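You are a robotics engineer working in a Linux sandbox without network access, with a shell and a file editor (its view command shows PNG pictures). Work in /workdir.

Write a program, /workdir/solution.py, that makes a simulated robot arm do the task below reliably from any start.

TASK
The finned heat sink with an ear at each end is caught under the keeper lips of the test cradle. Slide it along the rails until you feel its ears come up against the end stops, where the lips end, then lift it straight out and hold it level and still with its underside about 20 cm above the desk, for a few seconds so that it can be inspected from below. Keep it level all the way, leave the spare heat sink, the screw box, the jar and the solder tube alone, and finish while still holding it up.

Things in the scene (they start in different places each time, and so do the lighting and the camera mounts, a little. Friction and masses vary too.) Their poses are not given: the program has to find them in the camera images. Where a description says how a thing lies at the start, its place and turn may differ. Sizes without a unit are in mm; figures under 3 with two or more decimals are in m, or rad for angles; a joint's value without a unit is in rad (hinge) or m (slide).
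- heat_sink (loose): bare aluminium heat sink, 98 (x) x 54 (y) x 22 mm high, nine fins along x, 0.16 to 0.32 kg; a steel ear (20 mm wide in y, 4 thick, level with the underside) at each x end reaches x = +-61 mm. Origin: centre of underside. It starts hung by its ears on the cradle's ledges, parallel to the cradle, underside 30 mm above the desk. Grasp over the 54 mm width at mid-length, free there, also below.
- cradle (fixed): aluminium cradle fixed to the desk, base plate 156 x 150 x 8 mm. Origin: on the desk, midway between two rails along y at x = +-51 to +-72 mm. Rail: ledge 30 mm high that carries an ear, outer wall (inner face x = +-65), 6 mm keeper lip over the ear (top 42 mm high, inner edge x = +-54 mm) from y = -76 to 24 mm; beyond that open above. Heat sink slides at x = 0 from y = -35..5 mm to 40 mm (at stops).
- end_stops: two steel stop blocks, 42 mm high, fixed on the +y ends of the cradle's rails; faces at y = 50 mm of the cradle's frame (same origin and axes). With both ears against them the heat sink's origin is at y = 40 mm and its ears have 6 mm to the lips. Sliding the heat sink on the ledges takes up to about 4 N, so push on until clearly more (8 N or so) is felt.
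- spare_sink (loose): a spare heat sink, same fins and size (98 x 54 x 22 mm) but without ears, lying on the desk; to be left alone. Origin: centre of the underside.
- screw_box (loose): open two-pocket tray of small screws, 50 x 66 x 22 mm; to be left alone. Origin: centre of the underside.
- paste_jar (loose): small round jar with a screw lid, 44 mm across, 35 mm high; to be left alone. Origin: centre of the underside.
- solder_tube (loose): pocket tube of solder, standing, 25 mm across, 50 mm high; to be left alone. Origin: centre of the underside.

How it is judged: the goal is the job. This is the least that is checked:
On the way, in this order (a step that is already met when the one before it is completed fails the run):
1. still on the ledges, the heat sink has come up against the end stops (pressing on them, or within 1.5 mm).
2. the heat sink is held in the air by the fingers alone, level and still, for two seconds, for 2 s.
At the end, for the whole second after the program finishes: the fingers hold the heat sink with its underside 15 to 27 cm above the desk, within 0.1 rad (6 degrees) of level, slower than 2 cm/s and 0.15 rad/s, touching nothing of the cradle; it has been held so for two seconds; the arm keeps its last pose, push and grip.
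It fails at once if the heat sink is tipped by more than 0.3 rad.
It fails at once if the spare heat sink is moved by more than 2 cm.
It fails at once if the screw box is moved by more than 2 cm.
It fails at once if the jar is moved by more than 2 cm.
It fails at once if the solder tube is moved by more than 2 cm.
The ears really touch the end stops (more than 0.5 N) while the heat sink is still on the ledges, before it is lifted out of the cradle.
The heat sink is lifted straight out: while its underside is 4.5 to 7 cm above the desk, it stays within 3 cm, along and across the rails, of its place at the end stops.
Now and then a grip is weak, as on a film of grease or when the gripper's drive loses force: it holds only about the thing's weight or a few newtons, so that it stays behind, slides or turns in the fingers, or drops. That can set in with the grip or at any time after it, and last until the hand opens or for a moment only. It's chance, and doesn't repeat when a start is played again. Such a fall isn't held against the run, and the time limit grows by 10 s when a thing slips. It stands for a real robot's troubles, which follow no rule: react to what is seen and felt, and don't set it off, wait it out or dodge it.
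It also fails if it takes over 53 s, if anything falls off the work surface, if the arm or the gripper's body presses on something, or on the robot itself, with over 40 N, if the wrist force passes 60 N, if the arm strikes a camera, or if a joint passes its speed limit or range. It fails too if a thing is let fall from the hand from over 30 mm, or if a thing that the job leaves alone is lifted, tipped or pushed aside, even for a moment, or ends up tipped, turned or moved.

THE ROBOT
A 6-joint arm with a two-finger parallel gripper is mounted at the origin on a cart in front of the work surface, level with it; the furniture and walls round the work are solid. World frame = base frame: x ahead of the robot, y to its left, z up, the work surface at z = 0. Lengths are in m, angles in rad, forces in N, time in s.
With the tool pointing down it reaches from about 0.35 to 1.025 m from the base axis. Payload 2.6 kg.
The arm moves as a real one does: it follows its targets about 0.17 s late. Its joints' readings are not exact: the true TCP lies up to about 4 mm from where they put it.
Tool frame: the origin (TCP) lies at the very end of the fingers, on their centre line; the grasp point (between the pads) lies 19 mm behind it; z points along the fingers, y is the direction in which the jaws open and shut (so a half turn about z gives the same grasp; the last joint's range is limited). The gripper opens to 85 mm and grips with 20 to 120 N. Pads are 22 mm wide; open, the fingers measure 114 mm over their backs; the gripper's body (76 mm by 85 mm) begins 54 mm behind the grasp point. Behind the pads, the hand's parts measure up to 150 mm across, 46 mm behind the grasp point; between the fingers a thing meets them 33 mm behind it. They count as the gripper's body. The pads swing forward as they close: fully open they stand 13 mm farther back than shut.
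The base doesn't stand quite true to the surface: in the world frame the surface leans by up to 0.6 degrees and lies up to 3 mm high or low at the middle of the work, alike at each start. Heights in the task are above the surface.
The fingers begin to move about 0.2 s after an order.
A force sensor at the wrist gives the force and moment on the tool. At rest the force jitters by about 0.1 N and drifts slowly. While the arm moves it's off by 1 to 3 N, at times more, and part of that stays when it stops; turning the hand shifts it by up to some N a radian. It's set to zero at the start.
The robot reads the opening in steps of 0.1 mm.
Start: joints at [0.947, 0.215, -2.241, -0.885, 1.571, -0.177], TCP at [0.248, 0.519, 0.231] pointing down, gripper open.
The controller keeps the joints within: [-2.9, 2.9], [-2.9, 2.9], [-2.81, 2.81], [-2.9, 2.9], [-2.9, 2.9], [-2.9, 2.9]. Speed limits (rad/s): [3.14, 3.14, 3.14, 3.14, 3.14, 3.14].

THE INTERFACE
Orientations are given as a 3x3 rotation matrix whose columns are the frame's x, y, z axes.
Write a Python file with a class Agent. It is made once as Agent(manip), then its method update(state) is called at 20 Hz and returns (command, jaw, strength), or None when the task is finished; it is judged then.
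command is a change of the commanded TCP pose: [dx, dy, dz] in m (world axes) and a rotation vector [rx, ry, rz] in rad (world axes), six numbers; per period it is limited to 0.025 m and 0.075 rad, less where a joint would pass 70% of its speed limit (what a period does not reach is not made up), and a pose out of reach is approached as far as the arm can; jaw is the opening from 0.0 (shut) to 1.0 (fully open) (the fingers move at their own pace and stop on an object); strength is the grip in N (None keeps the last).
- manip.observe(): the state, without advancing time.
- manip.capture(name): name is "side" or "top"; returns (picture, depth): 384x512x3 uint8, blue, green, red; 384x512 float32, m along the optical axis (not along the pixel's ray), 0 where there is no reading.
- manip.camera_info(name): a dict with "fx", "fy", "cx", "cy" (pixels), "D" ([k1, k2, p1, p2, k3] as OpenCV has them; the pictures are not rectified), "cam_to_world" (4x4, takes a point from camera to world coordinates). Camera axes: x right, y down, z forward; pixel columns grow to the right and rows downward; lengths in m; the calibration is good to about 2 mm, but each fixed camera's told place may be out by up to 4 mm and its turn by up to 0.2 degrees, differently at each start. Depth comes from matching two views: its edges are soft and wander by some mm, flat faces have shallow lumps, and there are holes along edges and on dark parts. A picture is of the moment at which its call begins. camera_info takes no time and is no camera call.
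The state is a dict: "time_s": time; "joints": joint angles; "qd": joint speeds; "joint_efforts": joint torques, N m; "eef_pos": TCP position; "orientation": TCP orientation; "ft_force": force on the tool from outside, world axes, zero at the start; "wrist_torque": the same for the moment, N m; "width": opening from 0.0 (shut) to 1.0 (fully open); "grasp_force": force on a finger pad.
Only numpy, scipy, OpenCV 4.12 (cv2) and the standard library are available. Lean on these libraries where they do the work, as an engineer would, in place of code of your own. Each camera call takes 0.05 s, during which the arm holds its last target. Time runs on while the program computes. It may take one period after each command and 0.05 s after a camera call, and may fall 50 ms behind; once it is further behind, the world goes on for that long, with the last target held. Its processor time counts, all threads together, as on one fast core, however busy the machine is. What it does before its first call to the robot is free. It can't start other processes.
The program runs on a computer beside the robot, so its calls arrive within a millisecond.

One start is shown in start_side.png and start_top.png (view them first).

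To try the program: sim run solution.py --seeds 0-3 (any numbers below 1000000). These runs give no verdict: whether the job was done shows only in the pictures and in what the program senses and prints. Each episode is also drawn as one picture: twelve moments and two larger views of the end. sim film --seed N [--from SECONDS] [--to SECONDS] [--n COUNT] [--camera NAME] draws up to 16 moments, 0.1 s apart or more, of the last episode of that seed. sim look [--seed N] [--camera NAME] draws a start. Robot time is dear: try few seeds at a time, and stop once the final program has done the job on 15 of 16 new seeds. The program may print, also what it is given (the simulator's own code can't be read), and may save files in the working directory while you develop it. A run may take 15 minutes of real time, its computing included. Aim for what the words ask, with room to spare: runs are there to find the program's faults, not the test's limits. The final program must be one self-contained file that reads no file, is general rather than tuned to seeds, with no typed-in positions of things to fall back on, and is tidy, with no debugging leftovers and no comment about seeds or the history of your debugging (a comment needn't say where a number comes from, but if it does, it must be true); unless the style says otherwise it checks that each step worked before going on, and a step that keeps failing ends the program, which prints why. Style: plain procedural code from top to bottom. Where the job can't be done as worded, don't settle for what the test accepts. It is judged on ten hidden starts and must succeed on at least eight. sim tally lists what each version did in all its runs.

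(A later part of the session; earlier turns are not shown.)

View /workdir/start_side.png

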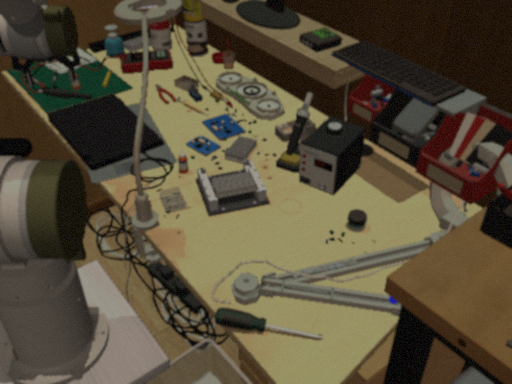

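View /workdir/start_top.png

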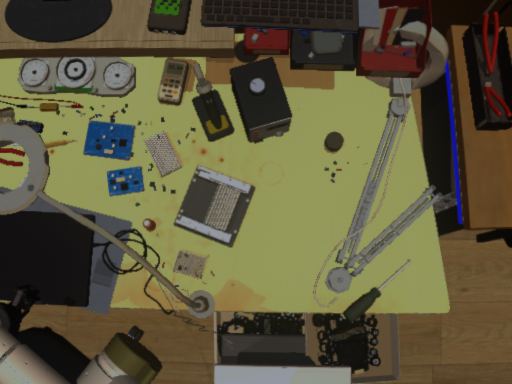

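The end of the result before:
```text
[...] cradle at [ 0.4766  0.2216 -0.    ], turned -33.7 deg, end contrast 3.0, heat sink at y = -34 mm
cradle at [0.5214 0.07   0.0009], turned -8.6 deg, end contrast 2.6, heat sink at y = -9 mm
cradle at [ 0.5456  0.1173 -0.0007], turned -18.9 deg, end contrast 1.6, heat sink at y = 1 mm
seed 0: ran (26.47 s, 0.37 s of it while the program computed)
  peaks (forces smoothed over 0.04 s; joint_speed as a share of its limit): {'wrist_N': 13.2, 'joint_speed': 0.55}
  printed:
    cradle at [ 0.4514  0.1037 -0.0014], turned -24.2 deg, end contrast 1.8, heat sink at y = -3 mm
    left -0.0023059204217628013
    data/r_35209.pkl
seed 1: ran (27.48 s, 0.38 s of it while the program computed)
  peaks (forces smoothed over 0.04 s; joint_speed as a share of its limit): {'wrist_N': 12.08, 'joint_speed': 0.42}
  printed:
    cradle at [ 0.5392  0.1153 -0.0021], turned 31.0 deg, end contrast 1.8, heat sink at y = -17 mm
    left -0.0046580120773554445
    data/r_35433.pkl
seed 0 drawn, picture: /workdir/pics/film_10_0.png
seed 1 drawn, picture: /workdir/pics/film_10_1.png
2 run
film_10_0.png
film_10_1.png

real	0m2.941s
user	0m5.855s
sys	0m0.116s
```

View /workdir/pics/film_10_0.png

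```bash
cd /workdir; cat > show.py <<'E'
import pickle,sys,numpy as np
np.set_printoptions(suppress=True,precision=2,linewidth=200)
L,V=pickle.load(open(sys.argv[1],'rb'));n=int(sys.argv[2]);t0=float(sys.argv[3]) if len(sys.argv)>3 else 0;t1=float(sys.argv[4]) if len(sys.argv)>4 else 99
R=L[-1][3]
for tag,st,p,r,f,tw in L[::n]:
    if t0<=st['time_s']<=t1: print('%5.2f %-5s'%(st['time_s'],tag),'pos',np.round(st['eef_pos']@R*1e3,1),'err',np.round((p-st['eef_pos'])@R*1e3,1),'f',np.round(f@R,1),'T',st['wrist_torque']@R,'w %.1f g %.1f q6 %.2f'%(st['width']*85,st['grasp_force'],st['joints'][5]))
E
python3 show.py data/r_35209.pkl 3 4; python3 show.py data/r_35433.pkl 6 8
```

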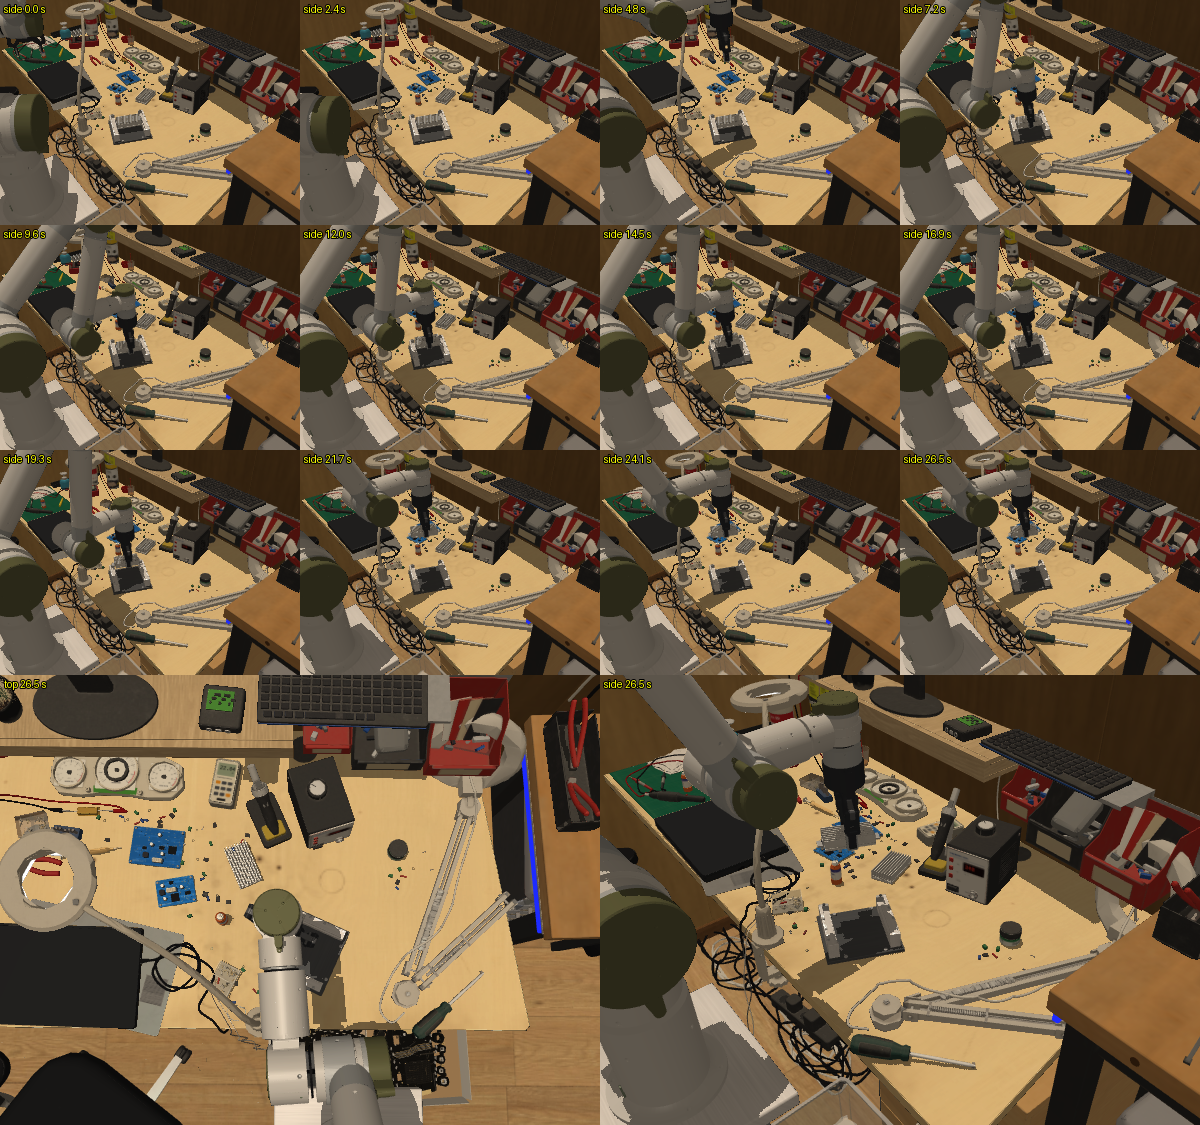

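```text
 4.07       pos [ 370.6 -276.8 -461.2] err [0.  1.6 9.3] f [ 3.1  1.7 -0.9] T [-0.07  0.1   0.03] w 85.0 g 0.0 q6 0.42
 4.22       pos [ 369.5 -276.2 -455.5] err [ 1.1  1.  24.6] f [ 3.9  1.9 -0.6] T [-0.05  0.12  0.03] w 85.0 g 0.0 q6 0.42
 4.37       pos [ 370.1 -276.4 -443. ] err [ 0.5  1.2 47.8] f [ 2.4  2.  -0.8] T [-0.06  0.09  0.02] w 85.0 g 0.0 q6 0.42
 4.52       pos [ 370.5 -276.6 -413.4] err [ 0.1  1.4 66.9] f [ 3.2  1.8 -0.2] T [-0.07  0.09  0.05] w 85.0 g 0.0 q6 0.42
 4.67       pos [ 371.5 -277.1 -370.1] err [-0.9  1.8 80.6] f [3.8 3.  0.1] T [-0.06  0.08  0.01] w 85.0 g 0.0 q6 0.42
 4.82       pos [ 372.6 -277.6 -316.7] err [-2.   2.4 86.2] f [3.6 2.2 0.3] T [-0.09  0.11  0.04] w 85.0 g 0.0 q6 0.42
 4.97       pos [ 373.6 -278.1 -258.5] err [-3.   2.8 82.8] f [ 3.8  1.9 -0.7] T [-0.06  0.13  0.05] w 85.0 g 0.0 q6 0.42
 5.12       pos [ 374.2 -278.2 -201.7] err [-3.6  3.  70.7] f [2.3 2.4 0.8] T [-0.07  0.1   0.03] w 85.0 g 0.0 q6 0.42
 5.27       pos [ 373.9 -278.  -152.1] err [-3.3  2.8 52. ] f [4.5 2.7 0.6] T [-0.08  0.1   0.04] w 85.0 g 0.0 q6 0.42
 5.42       pos [ 373.2 -277.7 -114.6] err [-2.6  2.4 30.7] f [2.6 1.7 1.8] T [-0.07  0.09  0.04] w 85.0 g 0.0 q6 0.42
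 5.57       pos [ 372.7 -277.5  -91.9] err [-2.1  2.2 12.2] f [3.1 2.7 0.3] T [-0.08  0.1   0.05] w 85.0 g 0.0 q6 0.42
 5.72       pos [ 372.6 -277.3  -82.9] err [-2.   2.1  3.3] f [3.8 2.1 0.5] T [-0.07  0.12  0.04] w 85.0 g 0.0 q6 0.42
 5.87       pos [ 372.3 -276.9  -81.9] err [-1.7  1.7  2.3] f [ 3.3  1.8 -0.2] T [-0.07  0.1   0.04] w 85.0 g 0.0 q6 0.42
 6.02       pos [ 371.9 -276.6  -81.6] err [-1.3  1.4  2.1] f [ 3.1  1.6 -0. ] T [-0.05  0.11  0.04] w 85.0 g 0.0 q6 0.42
 6.17 down  pos [ 371.5 -276.4  -81.3] err [-0.9  1.1  2.3] f [-0.4  0.   0.1] T [-0.07  0.12  0.04] w 85.0 g 0.0 q6 0.42
 6.32 down  pos [ 371.4 -276.3  -80.8] err [-0.8  1.1  5.4] f [-0.   0.2  0.1] T [-0.06  0.11  0.03] w 85.0 g 0.0 q6 0.42
 6.47 down  pos [ 371.4 -276.3  -78.3] err [-0.7  1.  10.3] f [-0.5  0.4 -0.3] T [-0.07  0.1   0.04] w 85.0 g 0.0 q6 0.42
 6.62 down  pos [ 370.8 -276.   -72.1] err [-0.2  0.8 14.5] f [-0.4 -0.1 -0.2] T [-0.05  0.11  0.04] w 85.0 g 0.0 q6 0.42
 6.77 down  pos [ 369.4 -275.4  -62.1] err [ 1.2  0.2 16.5] f [0.  0.6 0.3] T [-0.09  0.11  0.03] w 85.0 g 0.0 q6 0.42
 6.92 down  pos [ 368.5 -275.   -50.3] err [ 2.1 -0.3 15.9] f [-0.7  0.5 -0.4] T [-0.07  0.11  0.03] w 85.0 g 0.0 q6 0.42
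 7.07 down  pos [ 368.5 -275.   -38.7] err [ 2.1 -0.3 12.9] f [-0.3  0.3 -0.1] T [-0.07  0.11  0.04] w 85.0 g 0.0 q6 0.42
 7.22 down  pos [ 369.1 -275.2  -29.2] err [ 1.6 -0.1  8.2] f [-0.4 -0.1  0.5] T [-0.06  0.11  0.02] w 85.0 g 0.0 q6 0.42
 7.37 down  pos [ 370.1 -275.7  -23.5] err [0.5 0.4 3.9] f [-0.1  0.   0.3] T [-0.07  0.1   0.02] w 85.0 g 0.0 q6 0.42
 7.52 down  pos [ 370.7 -276.   -21.3] err [-0.1  0.7  1.7] f [0.2 0.1 0.3] T [-0.04  0.12  0.03] w 85.0 g 0.0 q6 0.42
 7.67 down  pos [ 371.1 -276.1  -21. ] err [-0.5  0.9  1.4] f [ 0.1 -0.2  0.6] T [-0.05  0.11  0.04] w 85.0 g 0.0 q6 0.42
 7.82 down  pos [ 371.  -276.4  -21. ] err [-0.4  1.1  1.4] f [ 0.  -0.4  0.2] T [-0.06  0.11  0.03] w 85.0 g 0.0 q6 0.42
 7.97 close pos [ 370.9 -276.5  -20.9] err [-0.3  1.2  1.3] f [0.1 0.2 0.1] T [-0.06  0.11  0.04] w 85.0 g 0.0 q6 0.42
 8.22 close pos [ 370.9 -276.5  -20.8] err [-0.2  1.2  1.2] f [ 0.1  0.2 -0.2] T [-0.06  0.11  0.04] w 85.0 g 0.0 q6 0.42
 8.37 close pos [ 370.8 -276.5  -20.8] err [-0.2  1.2  1.2] f [0.1 0.2 0.1] T [-0.07  0.1   0.03] w 72.9 g 0.0 q6 0.42
 8.52 close pos [ 371.3 -276.4  -21.3] err [-0.7  1.2  1.6] f [ 0.1  1.8 -7.4] T [-0.32  0.06  0.03] w 51.7 g 86.4 q6 0.42
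 8.67 close pos [ 371.4 -276.6  -21.3] err [-0.8  1.3  1.4] f [-0.2  0.9 -5.8] T [-0.17  0.01  0.06] w 51.7 g 90.1 q6 0.43
 8.82 close pos [ 371.1 -276.4  -20.9] err [-0.5  1.2  0.8] f [-0.3  0.2  0.2] T [-0.01  0.18  0.02] w 53.2 g 19.0 q6 0.42
 8.97 close pos [ 371.1 -276.4  -21. ] err [-0.5  1.2  0.9] f [-0.6  0.6  0.6] T [-0.09  0.04  0.02] w 53.2 g 15.4 q6 0.42
 9.12 close pos [ 371.1 -276.4  -21. ] err [-0.4  1.2  0.9] f [-0.4  0.7  0.9] T [-0.1   0.06  0.03] w 53.2 g 15.3 q6 0.42
 9.27 close pos [ 371.1 -276.4  -20.9] err [-0.4  1.2  0.9] f [-0.1  0.4 -2. ] T [-0.08  0.1   0.03] w 53.2 g 15.6 q6 0.42
 9.42 close pos [ 371.  -276.4  -20.8] err [-0.4  1.1  0.7] f [ 0.5 -0.1 -1.5] T [0.03 0.23 0.04] w 53.2 g 15.6 q6 0.42
 9.57 slide pos [ 370.8 -276.4  -20.7] err [-0.2  0.1  0.6] f [ 0.5 -0.2 -1.8] T [0.08 0.21 0.05] w 53.2 g 15.6 q6 0.42
 9.72 slide pos [ 370.5 -276.3  -20.5] err [ 0.1 -2.9  0.4] f [ 0.8  1.4 -1. ] T [-0.15  0.29  0.03] w 53.2 g 15.5 q6 0.43
 9.87 slide pos [ 369.9 -278.5  -20.5] err [ 0.7 -3.7  0.4] f [-0.3  1.1  0.8] T [-0.19  0.09  0.02] w 53.2 g 15.4 q6 0.43
10.02 slide pos [ 370.3 -281.8  -20.8] err [ 0.3 -3.4  0.7] f [-0.7  0.9  1.7] T [-0.13  0.08  0.05] w 53.2 g 15.2 q6 0.44
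10.17 slide pos [ 370.7 -285.   -21. ] err [ 0.  -3.2  1. ] f [-0.4  0.4  1.5] T [-0.12  0.1   0.03] w 53.2 g 15.1 q6 0.44
10.32 slide pos [ 370.8 -288.1  -21.2] err [-0.1 -3.2  1.1] f [0.  1.2 1.5] T [-0.13  0.1   0.05] w 53.2 g 15.1 q6 0.45
10.47 slide pos [ 370.9 -291.1  -21.2] err [-0.2 -3.2  1.1] f [0.1 0.1 1.5] T [-0.11  0.08  0.04] w 53.2 g 15.1 q6 0.45
10.62 slide pos [ 370.9 -294.1  -21.2] err [-0.2 -3.1  1.1] f [0.1 0.9 1.3] T [-0.12  0.1   0.03] w 53.2 g 15.1 q6 0.46
10.77 slide pos [ 371.  -297.1  -21.2] err [-0.2 -3.   1.2] f [-0.5  0.9  1.2] T [-0.12  0.09  0.04] w 53.2 g 15.1 q6 0.47
10.92 slide pos [ 371.  -300.   -21.2] err [-0.3 -2.2  1.2] f [0.2 0.6 1.6] T [-0.11  0.1   0.02] w 53.2 g 15.1 q6 0.47
11.07 slide pos [ 371.  -302.4  -21.3] err [-0.3 -1.3  1.2] f [-0.   0.6  1.8] T [-0.13  0.09  0.02] w 53.2 g 15.1 q6 0.48
11.22 slide pos [ 371.  -304.2  -21.3] err [-0.3 -0.7  1.2] f [-0.7  0.8  2.2] T [-0.14  0.1   0.02] w 53.2 g 15.1 q6 0.48
11.37 slide pos [ 371.1 -305.4  -21.3] err [-0.3 -0.2  1.2] f [-0.6  1.1  1.4] T [-0.13  0.09  0.02] w 53.2 g 15.1 q6 0.48
11.52 slide pos [ 371.  -306.4  -21.2] err [-0.3 -0.   1.2] f [-0.3  0.9  1.3] T [-0.13  0.1   0.03] w 53.2 g 15.1 q6 0.48
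11.67 slide pos [ 371.1 -307.2  -21.3] err [-0.3  0.   1.2] f [-0.2  1.2  0.9] T [-0.16  0.1   0.03] w 53.2 g 15.1 q6 0.49
11.82 slide pos [ 371.1 -307.9  -21.3] err [-0.3  0.   1.2] f [0.1 1.  1.2] T [-0.13  0.11  0.04] w 53.2 g 15.1 q6 0.49
11.97 slide pos [ 371.1 -308.7  -21.3] err [-0.3  0.   1.2] f [0.  0.7 1.1] T [-0.17  0.09  0.03] w 53.2 g 15.5 q6 0.49
12.12 slide pos [ 371.1 -309.4  -21.3] err [-0.3  0.   1.2] f [0.3 0.8 0.8] T [-0.16  0.13  0.04] w 53.2 g 15.5 q6 0.49
12.27 slide pos [ 371.1 -310.2  -21.3] err [-0.3  0.   1.2] f [-0.3  1.2  0.8] T [-0.16  0.11  0.02] w 53.2 g 15.5 q6 0.49
12.42 slide pos [ 371.1 -310.9  -21.3] err [-0.3  0.   1.2] f [-0.6  0.9  0.8] T [-0.17  0.09  0.02] w 53.2 g 15.5 q6 0.49
12.57 slide pos [ 371.  -311.8  -21.3] err [-0.3  0.2  1.2] f [-0.1  0.5  0.5] T [-0.18  0.12  0.03] w 53.2 g 15.5 q6 0.49
12.72 slide pos [ 371.  -312.6  -21.3] err [-0.3  0.2  1.2] f [-0.2  0.8  0.6] T [-0.19  0.11  0.05] w 53.2 g 15.6 q6 0.50
12.87 slide pos [ 371.  -313.3  -21.3] err [-0.3  0.2  1.2] f [-0.   1.1  0. ] T [-0.19  0.12  0.04] w 53.2 g 15.6 q6 0.50
13.02 slide pos [ 371.  -314.1  -21.3] err [-0.3  0.1  1.2] f [ 0.4  1.  -0. ] T [-0.21  0.11  0.04] w 53.2 g 15.6 q6 0.50
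13.17 slide pos [ 371.  -314.8  -21.3] err [-0.3  0.1  1.2] f [-0.2  0.9 -0.4] T [-0.2   0.12  0.05] w 53.2 g 15.6 q6 0.50
13.32 slide pos [ 371.  -315.6  -21.3] err [-0.3  0.1  1.2] f [ 0.2  1.6 -0.2] T [-0.23  0.11  0.05] w 53.2 g 15.6 q6 0.50
13.47 slide pos [ 371.1 -316.3  -21.3] err [-0.3  0.1  1.2] f [-0.6  1.1 -0.3] T [-0.23  0.09  0.03] w 53.2 g 15.6 q6 0.50
13.62 slide pos [ 371.1 -317.1  -21.3] err [-0.3  0.1  1.2] f [-0.3  1.2 -0.4] T [-0.22  0.12  0.03] w 53.2 g 15.6 q6 0.50
13.77 slide pos [ 371.1 -317.8  -21.3] err [-0.3  0.2  1.2] f [-0.1  1.3 -0.8] T [-0.25  0.11  0.03] w 53.2 g 15.6 q6 0.50
13.92 slide pos [ 371.1 -318.6  -21.3] err [-0.3  0.1  1.2] f [-0.5  1.4 -0.7] T [-0.24  0.1   0.04] w 53.2 g 15.6 q6 0.51
14.07 slide pos [ 371.1 -319.   -21.2] err [-0.3 -0.2  1.2] f [-0.3  2.8 -1.3] T [-0.56  0.12 -0.04] w 53.2 g 15.7 q6 0.51
14.22 slide pos [ 371.2 -319.2  -21.1] err [-0.4 -0.7  1. ] f [-0.3  6.1 -1.8] T [-1.17  0.11 -0.05] w 53.2 g 15.9 q6 0.51
14.37 press pos [ 371.2 -319.2  -20.8] err [-0.4 -1.2  0.8] f [-0.4  9.3 -1.8] T [-1.8   0.11 -0.06] w 53.2 g 16.3 q6 0.51
14.52 press pos [ 371.1 -319.2  -20.6] err [-0.3 -1.2  0.6] f [-0.3 11.8 -1.9] T [-2.25  0.12 -0.07] w 53.2 g 16.9 q6 0.51
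14.67 press pos [ 371.1 -319.2  -20.6] err [-0.3 -1.1  0.5] f [-0.1 12.2 -2. ] T [-2.32  0.11 -0.07] w 53.2 g 16.9 q6 0.51
14.82 press pos [ 371.1 -319.2  -20.6] err [-0.3 -1.   0.5] f [-0.1 12.1 -1.7] T [-2.3   0.12 -0.06] w 53.2 g 16.9 q6 0.51
14.97 press pos [ 371.1 -319.2  -20.6] err [-0.3 -0.9  0.5] f [ 0.1 12.  -1.5] T [-2.28  0.17 -0.07] w 53.3 g 15.6 q6 0.51
15.12 press pos [ 371.1 -319.2  -20.6] err [-0.3 -0.8  0.5] f [ 0.2 12.  -1.3] T [-2.28  0.14 -0.05] w 53.3 g 15.5 q6 0.51
15.27 press pos [ 371.1 -319.2  -20.6] err [-0.3 -0.7  0.5] f [ 0.2 12.  -1.5] T [-2.28  0.17 -0.07] w 53.3 g 15.5 q6 0.51
15.42 press pos [ 371.1 -319.2  -20.6] err [-0.3 -0.6  0.5] f [-0.2 12.2 -1.4] T [-2.26  0.15 -0.04] w 53.3 g 15.5 q6 0.51
15.57 press pos [ 371.1 -319.2  -20.6] err [-0.3 -0.5  0.5] f [ 0.2 11.8 -1.4] T [-2.28  0.16 -0.06] w 53.3 g 15.5 q6 0.51
15.72 press pos [ 371.1 -319.2  -20.6] err [-0.3 -0.5  0.5] f [ 0.2 11.9 -1.4] T [-2.29  0.17 -0.07] w 53.3 g 15.5 q6 0.51
15.87 back  pos [ 371.1 -319.2  -20.6] err [-0.3 -0.4  0.5] f [ 0.  11.8 -1.5] T [-2.26  0.18 -0.06] w 53.3 g 15.5 q6 0.51
16.02 back  pos [ 371.1 -319.2  -20.6] err [-0.3  0.2  0.5] f [ 0.1 11.9 -1.4] T [-2.27  0.17 -0.05] w 53.3 g 15.5 q6 0.51
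16.17 back  pos [ 371.1 -319.2  -20.6] err [-0.3  1.6  0.5] f [ 0.1 11.9 -1.5] T [-2.29  0.14 -0.04] w 53.3 g 15.5 q6 0.51
16.32 back  pos [ 371.1 -319.2  -20.5] err [-0.3  2.5  0.5] f [-0.4 11.8 -1.3] T [-2.27  0.12 -0.02] w 53.3 g 15.3 q6 0.51
16.47 back  pos [ 371.  -319.2  -20.5] err [-0.3  2.6  0.4] f [-1.1 11.  -1.3] T [-2.1  -0.05  0.  ] w 53.3 g 15.1 q6 0.51
16.62 back  pos [ 371.1 -319.2  -20.5] err [-0.3  2.6  0.4] f [-1.  10.1 -0.1] T [-1.95 -0.08  0.02] w 53.3 g 14.8 q6 0.51
16.77 back  pos [ 371.  -319.2  -20.5] err [-0.3  2.6  0.5] f [0.  9.4 1.2] T [-1.77  0.19 -0.01] w 53.3 g 14.6 q6 0.51
16.92 lift  pos [ 371.1 -319.2  -20.5] err [-0.3  2.6  0.4] f [-0.   9.2  1. ] T [-1.79  0.15  0.02] w 53.3 g 14.6 q6 0.51
17.07 lift  pos [ 371.1 -319.2  -20.5] err [-0.3  2.6 -0.4] f [0.1 9.3 1.2] T [-1.78  0.13  0.  ] w 53.3 g 14.6 q6 0.51
17.22 lift  pos [ 371.  -319.2  -20.6] err [-0.3  2.6 -2.6] f [0.4 9.  1.7] T [-1.73  0.2  -0.01] w 53.3 g 14.6 q6 0.51
17.37 lift  pos [ 371.6 -319.2  -22.9] err [-0.8  2.6 -3.7] f [-0.3 10.8  1.7] T [-2.08  0.05  0.01] w 53.2 g 14.8 q6 0.51
17.52 lift  pos [ 371.3 -319.1  -25.5] err [-0.5  2.5 -5.5] f [-0.1 10.   5.3] T [-2.02  0.14  0.01] w 51.6 g 89.1 q6 0.51
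17.67 lift  pos [ 371.2 -319.1  -29.5] err [-0.4  2.5 -6.2] f [-0.6 10.3  4.8] T [-2.04  0.1   0.04] w 51.6 g 89.1 q6 0.51
17.82 lift  pos [ 371.2 -319.1  -34.1] err [-0.4  2.5 -5.7] f [-0.3  9.8  4.6] T [-1.95  0.09  0.03] w 51.6 g 89.1 q6 0.51
17.97 lift  pos [ 371.9 -321.5  -40.1] err [-1.1  4.9 -2.8] f [0.2 0.8 1.5] T [-0.14  0.17  0.04] w 51.6 g 89.4 q6 0.50
18.12 lift  pos [ 371.  -320.1  -43.2] err [-0.2  3.5 -1.4] f [-0.   0.   2.5] T [-0.06  0.09  0.03] w 51.6 g 89.4 q6 0.50
18.27 lift  pos [ 371.  -319.   -45.3] err [-0.2  2.4  0.2] f [-0.3  0.5  2.8] T [-0.08  0.11  0.04] w 51.6 g 89.4 q6 0.50
18.42 lift  pos [ 371.  -318.3  -46.1] err [-0.2  1.7  1. ] f [-0.1  0.7  2.6] T [-0.09  0.12  0.04] w 51.6 g 89.4 q6 0.50
18.57 lift  pos [ 371.  -318.1  -46.2] err [-0.2  1.5  1.1] f [-0.1  0.5  2.3] T [-0.08  0.13  0.03] w 51.6 g 89.4 q6 0.50
18.72 lift  pos [ 370.9 -318.   -46.2] err [-0.1  1.4  1.1] f [-0.1  0.6  2.4] T [-0.08  0.13  0.05] w 51.6 g 89.4 q6 0.50
18.87 lift  pos [ 370.9 -318.   -46.2] err [-0.1  1.4  1.1] f [0.1 0.5 2.4] T [-0.08  0.11  0.05] w 51.6 g 89.4 q6 0.50
19.12 rise  pos [ 371.  -317.8  -46.2] err [-0.3  1.2  1. ] f [0.1 0.4 2.4] T [-0.08  0.1   0.04] w 51.6 g 89.4 q6 0.50
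19.27 rise  pos [ 371.1 -317.8  -46.4] err [-0.3  1.2 -1. ] f [-0.1  0.4  2.5] T [-0.07  0.11  0.04] w 51.6 g 89.4 q6 0.50
19.42 rise  pos [ 370.9 -317.6  -47.5] err [-0.1  1.  -6. ] f [-0.1  0.6  2.7] T [-0.07  0.11  0.03] w 51.6 g 89.4 q6 0.50
19.57 rise  pos [ 370.8 -317.5  -52. ] err [  0.    0.9 -12.1] f [0.2 0.4 2.7] T [-0.06  0.1   0.04] w 51.6 g 89.4 q6 0.50
19.72 rise  pos [ 370.8 -317.6  -61.1] err [ -0.    1.  -18.1] f [-0.5  0.7  2.7] T [-0.09  0.11  0.05] w 51.6 g 89.4 q6 0.50
19.87 rise  pos [ 370.8 -317.6  -74.5] err [ -0.1   1.  -23. ] f [-0.3  1.4  3.5] T [-0.08  0.1   0.03] w 51.6 g 89.4 q6 0.50
20.02 rise  pos [ 370.7 -317.5  -91.5] err [  0.1   0.9 -26.1] f [-0.3  0.2  3.5] T [-0.06  0.11  0.02] w 51.6 g 89.4 q6 0.50
20.17 rise  pos [ 369.1 -316.7 -110.2] err [  1.6   0.1 -27.5] f [0.3 0.9 2.3] T [-0.06  0.13  0.04] w 51.6 g 89.4 q6 0.50
20.32 rise  pos [ 367.1 -315.5 -129.1] err [  3.7  -1.1 -26.9] f [0.3 0.2 2.6] T [-0.06  0.12  0.05] w 51.6 g 89.4 q6 0.50
20.47 rise  pos [ 367.1 -315.6 -148.2] err [  3.6  -1.  -22.8] f [-0.2  0.7  2.3] T [-0.05  0.14  0.04] w 51.6 g 89.4 q6 0.50
20.62 rise  pos [ 367.  -315.5 -164.5] err [  3.8  -1.1 -17.1] f [0.4 0.2 2.8] T [-0.05  0.12  0.04] w 51.6 g 89.4 q6 0.50
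20.77 rise  pos [ 366.9 -315.5 -177. ] err [  3.9  -1.1 -10.8] f [-0.7  0.5  2.5] T [-0.07  0.12  0.04] w 51.6 g 89.4 q6 0.50
20.92 rise  pos [ 368.3 -316.2 -185.5] err [ 2.4 -0.4 -4.4] f [-0.5  0.8  2.9] T [-0.08  0.12  0.04] w 51.6 g 89.4 q6 0.50
21.07 hold  pos [ 369.8 -317.  -189.6] err [ 1.   0.4 -0.5] f [0.  0.5 2.3] T [-0.06  0.12  0.04] w 51.6 g 89.4 q6 0.50
21.22 hold  pos [ 370.3 -317.3 -190.4] err [0.5 0.7 0.4] f [0.2 0.4 2.2] T [-0.05  0.1   0.04] w 51.6 g 89.4 q6 0.50
21.37 hold  pos [ 370.6 -317.5 -190.7] err [0.1 0.9 0.6] f [-0.4  0.3  2.3] T [-0.07  0.1   0.05] w 51.6 g 89.4 q6 0.50
21.52 hold  pos [ 370.9 -317.6 -191. ] err [-0.1  1.   0.9] f [-0.3  0.3  2.2] T [-0.06  0.09  0.03] w 51.6 g 89.4 q6 0.50
21.67 hold  pos [ 371.  -317.7 -191.1] err [-0.2  1.1  1. ] f [-0.2  0.1  2.8] T [-0.07  0.1   0.04] w 51.6 g 89.4 q6 0.50
21.82 hold  pos [ 371.1 -317.7 -191.2] err [-0.3  1.1  1.1] f [-0.2  0.   2.6] T [-0.06  0.11  0.02] w 51.6 g 89.4 q6 0.50
21.97 hold  pos [ 371.1 -317.6 -191.2] err [-0.3  1.   1.2] f [-0.1  0.2  2.4] T [-0.07  0.09  0.01] w 51.6 g 89.4 q6 0.50
22.12 hold  pos [ 371.1 -317.6 -191.2] err [-0.4  1.   1.2] f [-0.   0.3  2.5] T [-0.07  0.1   0.04] w 51.6 g 89.4 q6 0.50
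22.27 hold  pos [ 371.1 -317.6 -191.2] err [-0.4  1.   1.2] f [-0.2  0.1  2.4] T [-0.05  0.11  0.05] w 51.6 g 89.4 q6 0.50
22.42 hold  pos [ 371.1 -317.6 -191.2] err [-0.4  1.   1.2] f [-0.2  0.3  2.4] T [-0.07  0.1   0.04] w 51.6 g 89.4 q6 0.50
22.57 hold  pos [ 371.2 -317.6 -191.3] err [-0.4  1.   1.2] f [-0.   0.3  2.5] T [-0.05  0.1   0.05] w 51.6 g 89.4 q6 0.50
22.72 hold  pos [ 371.2 -317.6 -191.3] err [-0.4  1.   1.2] f [-0.2  0.3  2.4] T [-0.07  0.12  0.04] w 51.6 g 89.4 q6 0.50
22.87 hold  pos [ 371.2 -317.6 -191.2] err [-0.4  1.   1.2] f [ 0.1 -0.1  2.5] T [-0.05  0.12  0.04] w 51.6 g 89.4 q6 0.50
23.02 hold  pos [ 371.2 -317.6 -191.3] err [-0.4  1.   1.2] f [-0.2  0.2  2.3] T [-0.05  0.1   0.03] w 51.6 g 89.4 q6 0.50
23.17 hold  pos [ 371.2 -317.6 -191.3] err [-0.4  1.   1.2] f [-0.2  0.2  2.6] T [-0.07  0.11  0.03] w 51.6 g 89.4 q6 0.50
23.32 hold  pos [ 371.2 -317.6 -191.2] err [-0.4  1.   1.2] f [-0.2  0.1  2.5] T [-0.04  0.09  0.02] w 51.6 g 89.4 q6 0.50
23.47 hold  pos [ 371.2 -317.6 -191.3] err [-0.4  1.   1.2] f [-0.2  0.3  2.6] T [-0.07  0.11  0.03] w 51.6 g 89.4 q6 0.50
23.62 hold  pos [ 371.1 -317.6 -191.2] err [-0.4  1.   1.2] f [-0.4  0.2  2.6] T [-0.07  0.11  0.04] w 51.6 g 89.4 q6 0.50
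23.77 hold  pos [ 371.2 -317.6 -191.3] err [-0.4  1.   1.2] f [-0.2  0.3  2.6] T [-0.06  0.1   0.01] w 51.6 g 89.4 q6 0.50
23.92 hold  pos [ 371.2 -317.6 -191.2] err [-0.4  1.   1.2] f [-0.2  0.3  2.5] T [-0.05  0.08  0.05] w 51.6 g 89.4 q6 0.50
24.07 hold  pos [ 371.2 -317.6 -191.3] err [-0.4  1.   1.2] f [-0.4  0.2  2.4] T [-0.05  0.11  0.03] w 51.6 g 89.4 q6 0.50
24.22 hold  pos [ 371.2 -317.6 -191.2] err [-0.4  1.   1.2] f [-0.2  0.1  2.3] T [-0.06  0.11  0.04] w 51.6 g 89.4 q6 0.50
24.37 hold  pos [ 371.1 -317.6 -191.2] err [-0.4  1.   1.2] f [-0.4 -0.   2.6] T [-0.05  0.1   0.04] w 51.6 g 89.4 q6 0.50
24.52 hold  pos [ 371.1 -317.6 -191.2] err [-0.4  1.   1.2] f [-0.3  0.2  2.5] T [-0.06  0.1   0.04] w 51.6 g 89.4 q6 0.50
24.67 hold  pos [ 371.1 -317.6 -191.2] err [-0.4  1.   1.2] f [-0.3  0.2  2.7] T [-0.06  0.1   0.04] w 51.6 g 89.4 q6 0.50
24.82 hold  pos [ 371.1 -317.6 -191.2] err [-0.4  1.   1.2] f [-0.4  0.3  2.6] T [-0.05  0.1   0.02] w 51.6 g 89.4 q6 0.50
24.97 hold  pos [ 371.2 -317.6 -191.2] err [-0.4  1.   1.2] f [-0.3  0.1  2.4] T [-0.06  0.08  0.02] w 51.6 g 89.4 q6 0.50
 8.08 close pos [520.8 200.6 -20.1] err [-1.1  0.4  1.2] f [ 0.1  0.3 -0.2] T [-0.01 -0.    0.  ] w 85.0 g 0.0 q6 -0.54
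 8.38 close pos [521.4 200.7 -20.6] err [-1.7  0.3  1.4] f [ 0.7  0.3 -5.6] T [-0.04  0.13 -0.  ] w 51.7 g 89.7 q6 -0.54
 8.68 close pos [521.3 200.7 -20.6] err [-1.6  0.2  1.3] f [-0.6 -0.1 -2.7] T [ 0.03 -0.19 -0.  ] w 51.7 g 89.2 q6 -0.54
 8.98 close pos [521.3 200.8 -20.6] err [-1.6  0.2  1.2] f [-0.5 -0.4 -2.6] T [ 0.07 -0.18  0.  ] w 51.7 g 89.2 q6 -0.54
 9.28 close pos [521.3 200.8 -20.6] err [-1.6  0.2  0.9] f [-0.1 -0.2 -5. ] T [ 0.04 -0.13 -0.02] w 51.7 g 89.5 q6 -0.54
 9.58 slide pos [521.3 200.8 -20.6] err [-1.6 -4.8  0.1] f [-0.4  0.  -6.1] T [ 0.02 -0.12  0.  ] w 51.7 g 89.6 q6 -0.54
 9.88 slide pos [521.  197.  -20.6] err [-1.2 -7.  -0.3] f [ 0.3  1.7 -3.5] T [-0.23  0.1  -0.01] w 51.7 g 89.5 q6 -0.53
10.18 slide pos [520.  187.4 -20.8] err [-0.2 -3.5 -0.2] f [0.6 0.5 0.6] T [-0.08  0.1   0.02] w 51.7 g 88.8 q6 -0.52
10.48 slide pos [520.6 181.2 -21.6] err [-0.7 -3.2  0.7] f [0.6 0.2 2.8] T [-0.01  0.02 -0.  ] w 51.7 g 88.6 q6 -0.51
10.78 slide pos [521.2 175.6 -22.1] err [-1.2 -3.6  1.5] f [ 0.7 -0.3  3.4] T [0.01 0.   0.01] w 51.7 g 88.6 q6 -0.50
11.08 slide pos [521.5 169.7 -22.5] err [-1.6 -3.8  2.1] f [-0.1 -0.3  2.6] T [-0.01  0.   -0.01] w 51.7 g 88.6 q6 -0.49
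11.38 slide pos [521.7 163.9 -22.7] err [-1.7 -3.4  2.6] f [0.6 0.4 4. ] T [-0.03 -0.05  0.03] w 51.7 g 88.5 q6 -0.48
11.68 slide pos [522.  159.3 -22.5] err [-1.9 -2.   2.8] f [-0.1  0.4  3.4] T [-0.01 -0.01  0.01] w 51.7 g 88.5 q6 -0.48
11.98 slide pos [521.4 156.4 -21. ] err [-1.3 -0.8  1.6] f [0.1 0.6 2.8] T [ 0.   -0.03 -0.  ] w 51.7 g 88.5 q6 -0.47
12.28 slide pos [521.5 155.  -21. ] err [-1.4 -0.9  1.6] f [0.2 0.7 0.7] T [-0.08 -0.05 -0.  ] w 51.7 g 88.7 q6 -0.47
12.58 slide pos [521.5 153.5 -21. ] err [-1.4 -0.9  1.6] f [ 0.4  0.8 -1.1] T [-0.13 -0.03 -0.01] w 51.7 g 89.0 q6 -0.47
12.88 slide pos [521.5 152.  -21. ] err [-1.4 -0.9  1.5] f [ 0.3  1.4 -2.9] T [-0.2  -0.04 -0.01] w 51.7 g 89.2 q6 -0.46
13.18 slide pos [521.5 150.5 -21. ] err [-1.3 -0.9  1.2] f [ 0.3  1.6 -4.3] T [-0.25 -0.    0.01] w 51.7 g 89.4 q6 -0.46
13.48 slide pos [521.4 149.  -21. ] err [-1.2 -0.9  0.5] f [ 0.3  2.2 -6.3] T [-0.3   0.02 -0.  ] w 51.7 g 89.7 q6 -0.46
13.78 slide pos [521.3 147.5 -21. ] err [-1.1 -1.  -0.5] f [ 0.5  2.5 -8.2] T [-0.39  0.08  0.01] w 51.7 g 90.0 q6 -0.46
14.08 slide pos [521.1 146.1 -21. ] err [-0.9 -1.  -1.8] f [ 1.   2.8 -9.9] T [-0.46  0.15 -0.01] w 51.7 g 90.2 q6 -0.45
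14.38 slide pos [519.9 143.3 -21.3] err [ 0.3  0.3 -1.9] f [-0.1  0.   2.7] T [-0.01  0.03  0.01] w 51.7 g 88.6 q6 -0.45
14.68 slide pos [521.  142.4 -23.7] err [-0.8 -0.3  0.8] f [ 0.3 -0.1  3.2] T [ 0.  0. -0.] w 51.7 g 88.6 q6 -0.45
14.98 slide pos [521.1 141.8 -23.9] err [-0.8 -1.2  1.2] f [1.  2.8 3.2] T [-0.58  0.12 -0.16] w 51.7 g 88.5 q6 -0.45
15.28 slide pos [521.  141.7 -24. ] err [-0.8 -2.6  1.7] f [1.5 8.3 4.8] T [-1.62  0.37 -0.46] w 51.7 g 88.4 q6 -0.44
15.58 press pos [521.  141.6 -24.1] err [-0.7 -2.8  2.3] f [ 1.7 11.3  5.1] T [-2.18  0.46 -0.61] w 51.7 g 88.4 q6 -0.44
15.88 press pos [521.  141.6 -24.1] err [-0.8 -2.6  3. ] f [ 0.9 10.   5.6] T [-1.99  0.24 -0.38] w 51.7 g 88.3 q6 -0.45
16.18 press pos [521.  141.6 -24.3] err [-0.8 -2.7  3.7] f [-0.5  8.8  5.1] T [-1.74 -0.1   0.17] w 51.7 g 88.4 q6 -0.45
16.48 press pos [521.2 141.6 -24.5] err [-1.  -2.9  4.4] f [-2.3  8.1  3. ] T [-1.53 -0.43  0.18] w 51.7 g 88.5 q6 -0.45
16.78 press pos [521.4 141.6 -24.4] err [-1.2 -3.1  4.3] f [-1.7  8.   2.3] T [-1.58 -0.28  0.21] w 51.7 g 88.6 q6 -0.45
17.08 back  pos [521.5 141.6 -24.4] err [-1.2 -2.1  4.3] f [-2.   8.8  1.9] T [-1.73 -0.34  0.24] w 51.7 g 88.7 q6 -0.45
17.38 back  pos [521.4 141.6 -24.4] err [-1.2 -0.1  4.4] f [-1.7  8.4  2.1] T [-1.71 -0.35  0.24] w 51.7 g 88.7 q6 -0.45
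17.68 back  pos [521.5 141.6 -24.4] err [-1.2 -0.1  4.4] f [-2.1  8.6  2.2] T [-1.72 -0.35  0.25] w 51.7 g 88.7 q6 -0.45
17.98 lift  pos [521.5 141.6 -24.4] err [-1.2 -0.1  4.1] f [-1.8  8.7  2.1] T [-1.73 -0.33  0.26] w 51.7 g 88.7 q6 -0.45
18.28 lift  pos [521.5 141.6 -24.4] err [-1.2 -0.1  0.3] f [-1.9  8.8  1.7] T [-1.73 -0.33  0.25] w 51.7 g 88.7 q6 -0.45
18.58 lift  pos [521.5 141.6 -28. ] err [-1.3 -0.1 -4.5] f [0.1 9.2 5.3] T [-1.83 -0.04  0.24] w 51.7 g 88.5 q6 -0.45
18.88 lift  pos [521.2 139.7 -36.3] err [-1.   1.8 -4.6] f [-0.   0.3  2.9] T [ 0.03 -0.    0.01] w 51.7 g 88.5 q6 -0.45
19.18 lift  pos [521.6 140.3 -43.8] err [-1.3  1.2 -1. ] f [-0.3  0.   3.1] T [-0.02 -0.    0.01] w 51.7 g 88.6 q6 -0.45
19.48 lift  pos [521.3 141.1 -46.1] err [-1.1  0.4  1. ] f [0.2 0.6 3.6] T [-0.01 -0.01  0.  ] w 51.7 g 88.6 q6 -0.45
19.78 lift  pos [521.3 141.1 -46.1] err [-1.   0.4  1.1] f [0.1 0.3 3.3] T [-0.   -0.02 -0.01] w 51.7 g 88.6 q6 -0.45
20.18 rise  pos [521.3 141.1 -46.2] err [-1.1  0.4  0.6] f [0.1 0.4 3.6] T [-0.   -0.01  0.02] w 51.7 g 88.6 q6 -0.45
20.48 rise  pos [521.1 141.  -48.5] err [-0.9  0.5 -7.9] f [0.2 0.2 4. ] T [-0.   -0.01  0.01] w 51.7 g 88.6 q6 -0.45
20.78 rise  pos [521.1 141.  -65.1] err [ -0.9   0.5 -19.8] f [0.  0.6 3.3] T [ 0.   -0.02 -0.  ] w 51.7 g 88.6 q6 -0.45
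21.08 rise  pos [520.9 141.  -97.8] err [ -0.7   0.5 -26.5] f [-0.2  0.3  3.6] T [0.01 0.01 0.01] w 51.7 g 88.6 q6 -0.45
21.38 rise  pos [ 517.5  139.3 -135.6] err [  2.7   2.2 -25.8] f [-0.1  0.6  3.3] T [-0.01  0.01 -0.  ] w 51.7 g 88.6 q6 -0.45
21.68 rise  pos [ 517.5  139.2 -169.2] err [  2.8   2.3 -14.9] f [0.7 0.3 2.4] T [ 0.01 -0.02 -0.01] w 51.7 g 88.6 q6 -0.45
21.98 rise  pos [ 520.   140.5 -187.6] err [ 0.2  1.  -2.4] f [-0.1  0.1  3.3] T [-0.   -0.02  0.  ] w 51.7 g 88.6 q6 -0.45
22.28 hold  pos [ 520.8  140.9 -190.5] err [-0.6  0.6  0.5] f [0.3 0.2 3.2] T [ 0.   -0.02  0.  ] w 51.7 g 88.6 q6 -0.45
22.58 hold  pos [ 521.2  141.1 -191. ] err [-1.   0.4  1. ] f [0.2 0.  3. ] T [ 0.   -0.01  0.  ] w 51.7 g 88.6 q6 -0.45
22.88 hold  pos [ 521.3  141.1 -191.2] err [-1.1  0.4  1.2] f [ 0.3 -0.2  3.1] T [ 0.03 -0.01  0.  ] w 51.7 g 88.6 q6 -0.45
23.18 hold  pos [ 521.3  141.1 -191.2] err [-1.1  0.4  1.2] f [ 0.  -0.1  3.1] T [-0.   -0.   -0.01] w 51.7 g 88.6 q6 -0.45
23.48 hold  pos [ 521.3  141.1 -191.2] err [-1.1  0.4  1.2] f [ 0.2 -0.2  2.7] T [ 0.   -0.   -0.01] w 51.7 g 88.6 q6 -0.45
23.78 hold  pos [ 521.3  141.1 -191.2] err [-1.1  0.4  1.2] f [ 0.5 -0.3  3. ] T [ 0.01 -0.01 -0.  ] w 51.7 g 88.6 q6 -0.45
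24.08 hold  pos [ 521.3  141.1 -191.2] err [-1.1  0.4  1.2] f [ 0.5 -0.1  3.1] T [ 0.   -0.01 -0.  ] w 51.7 g 88.6 q6 -0.45
24.38 hold  pos [ 521.3  141.1 -191.2] err [-1.1  0.4  1.2] f [ 0.4 -0.2  3.3] T [0.01 0.01 0.  ] w 51.7 g 88.6 q6 -0.45
24.68 hold  pos [ 521.3  141.1 -191.2] err [-1.1  0.4  1.2] f [ 0.3 -0.1  2.8] T [ 0.01 -0.01 -0.  ] w 51.7 g 88.6 q6 -0.45
24.98 hold  pos [ 521.3  141.1 -191.2] err [-1.1  0.4  1.2] f [ 0.4 -0.3  3.2] T [-0.01 -0.01 -0.  ] w 51.7 g 88.6 q6 -0.45
25.28 hold  pos [ 521.3  141.1 -191.2] err [-1.1  0.4  1.2] f [0.6 0.1 3. ] T [0.   0.01 0.  ] w 51.7 g 88.6 q6 -0.45
25.58 hold  pos [ 521.3  141.1 -191.2] err [-1.1  0.4  1.2] f [ 0.4 -0.3  3. ] T [ 0.01  0.01 -0.01] w 51.7 g 88.6 q6 -0.45
25.88 hold  pos [ 521.3  141.1 -191.2] err [-1.1  0.4  1.2] f [ 0.3 -0.   3.1] T [-0.   -0.01  0.  ] w 51.7 g 88.6 q6 -0.45
```

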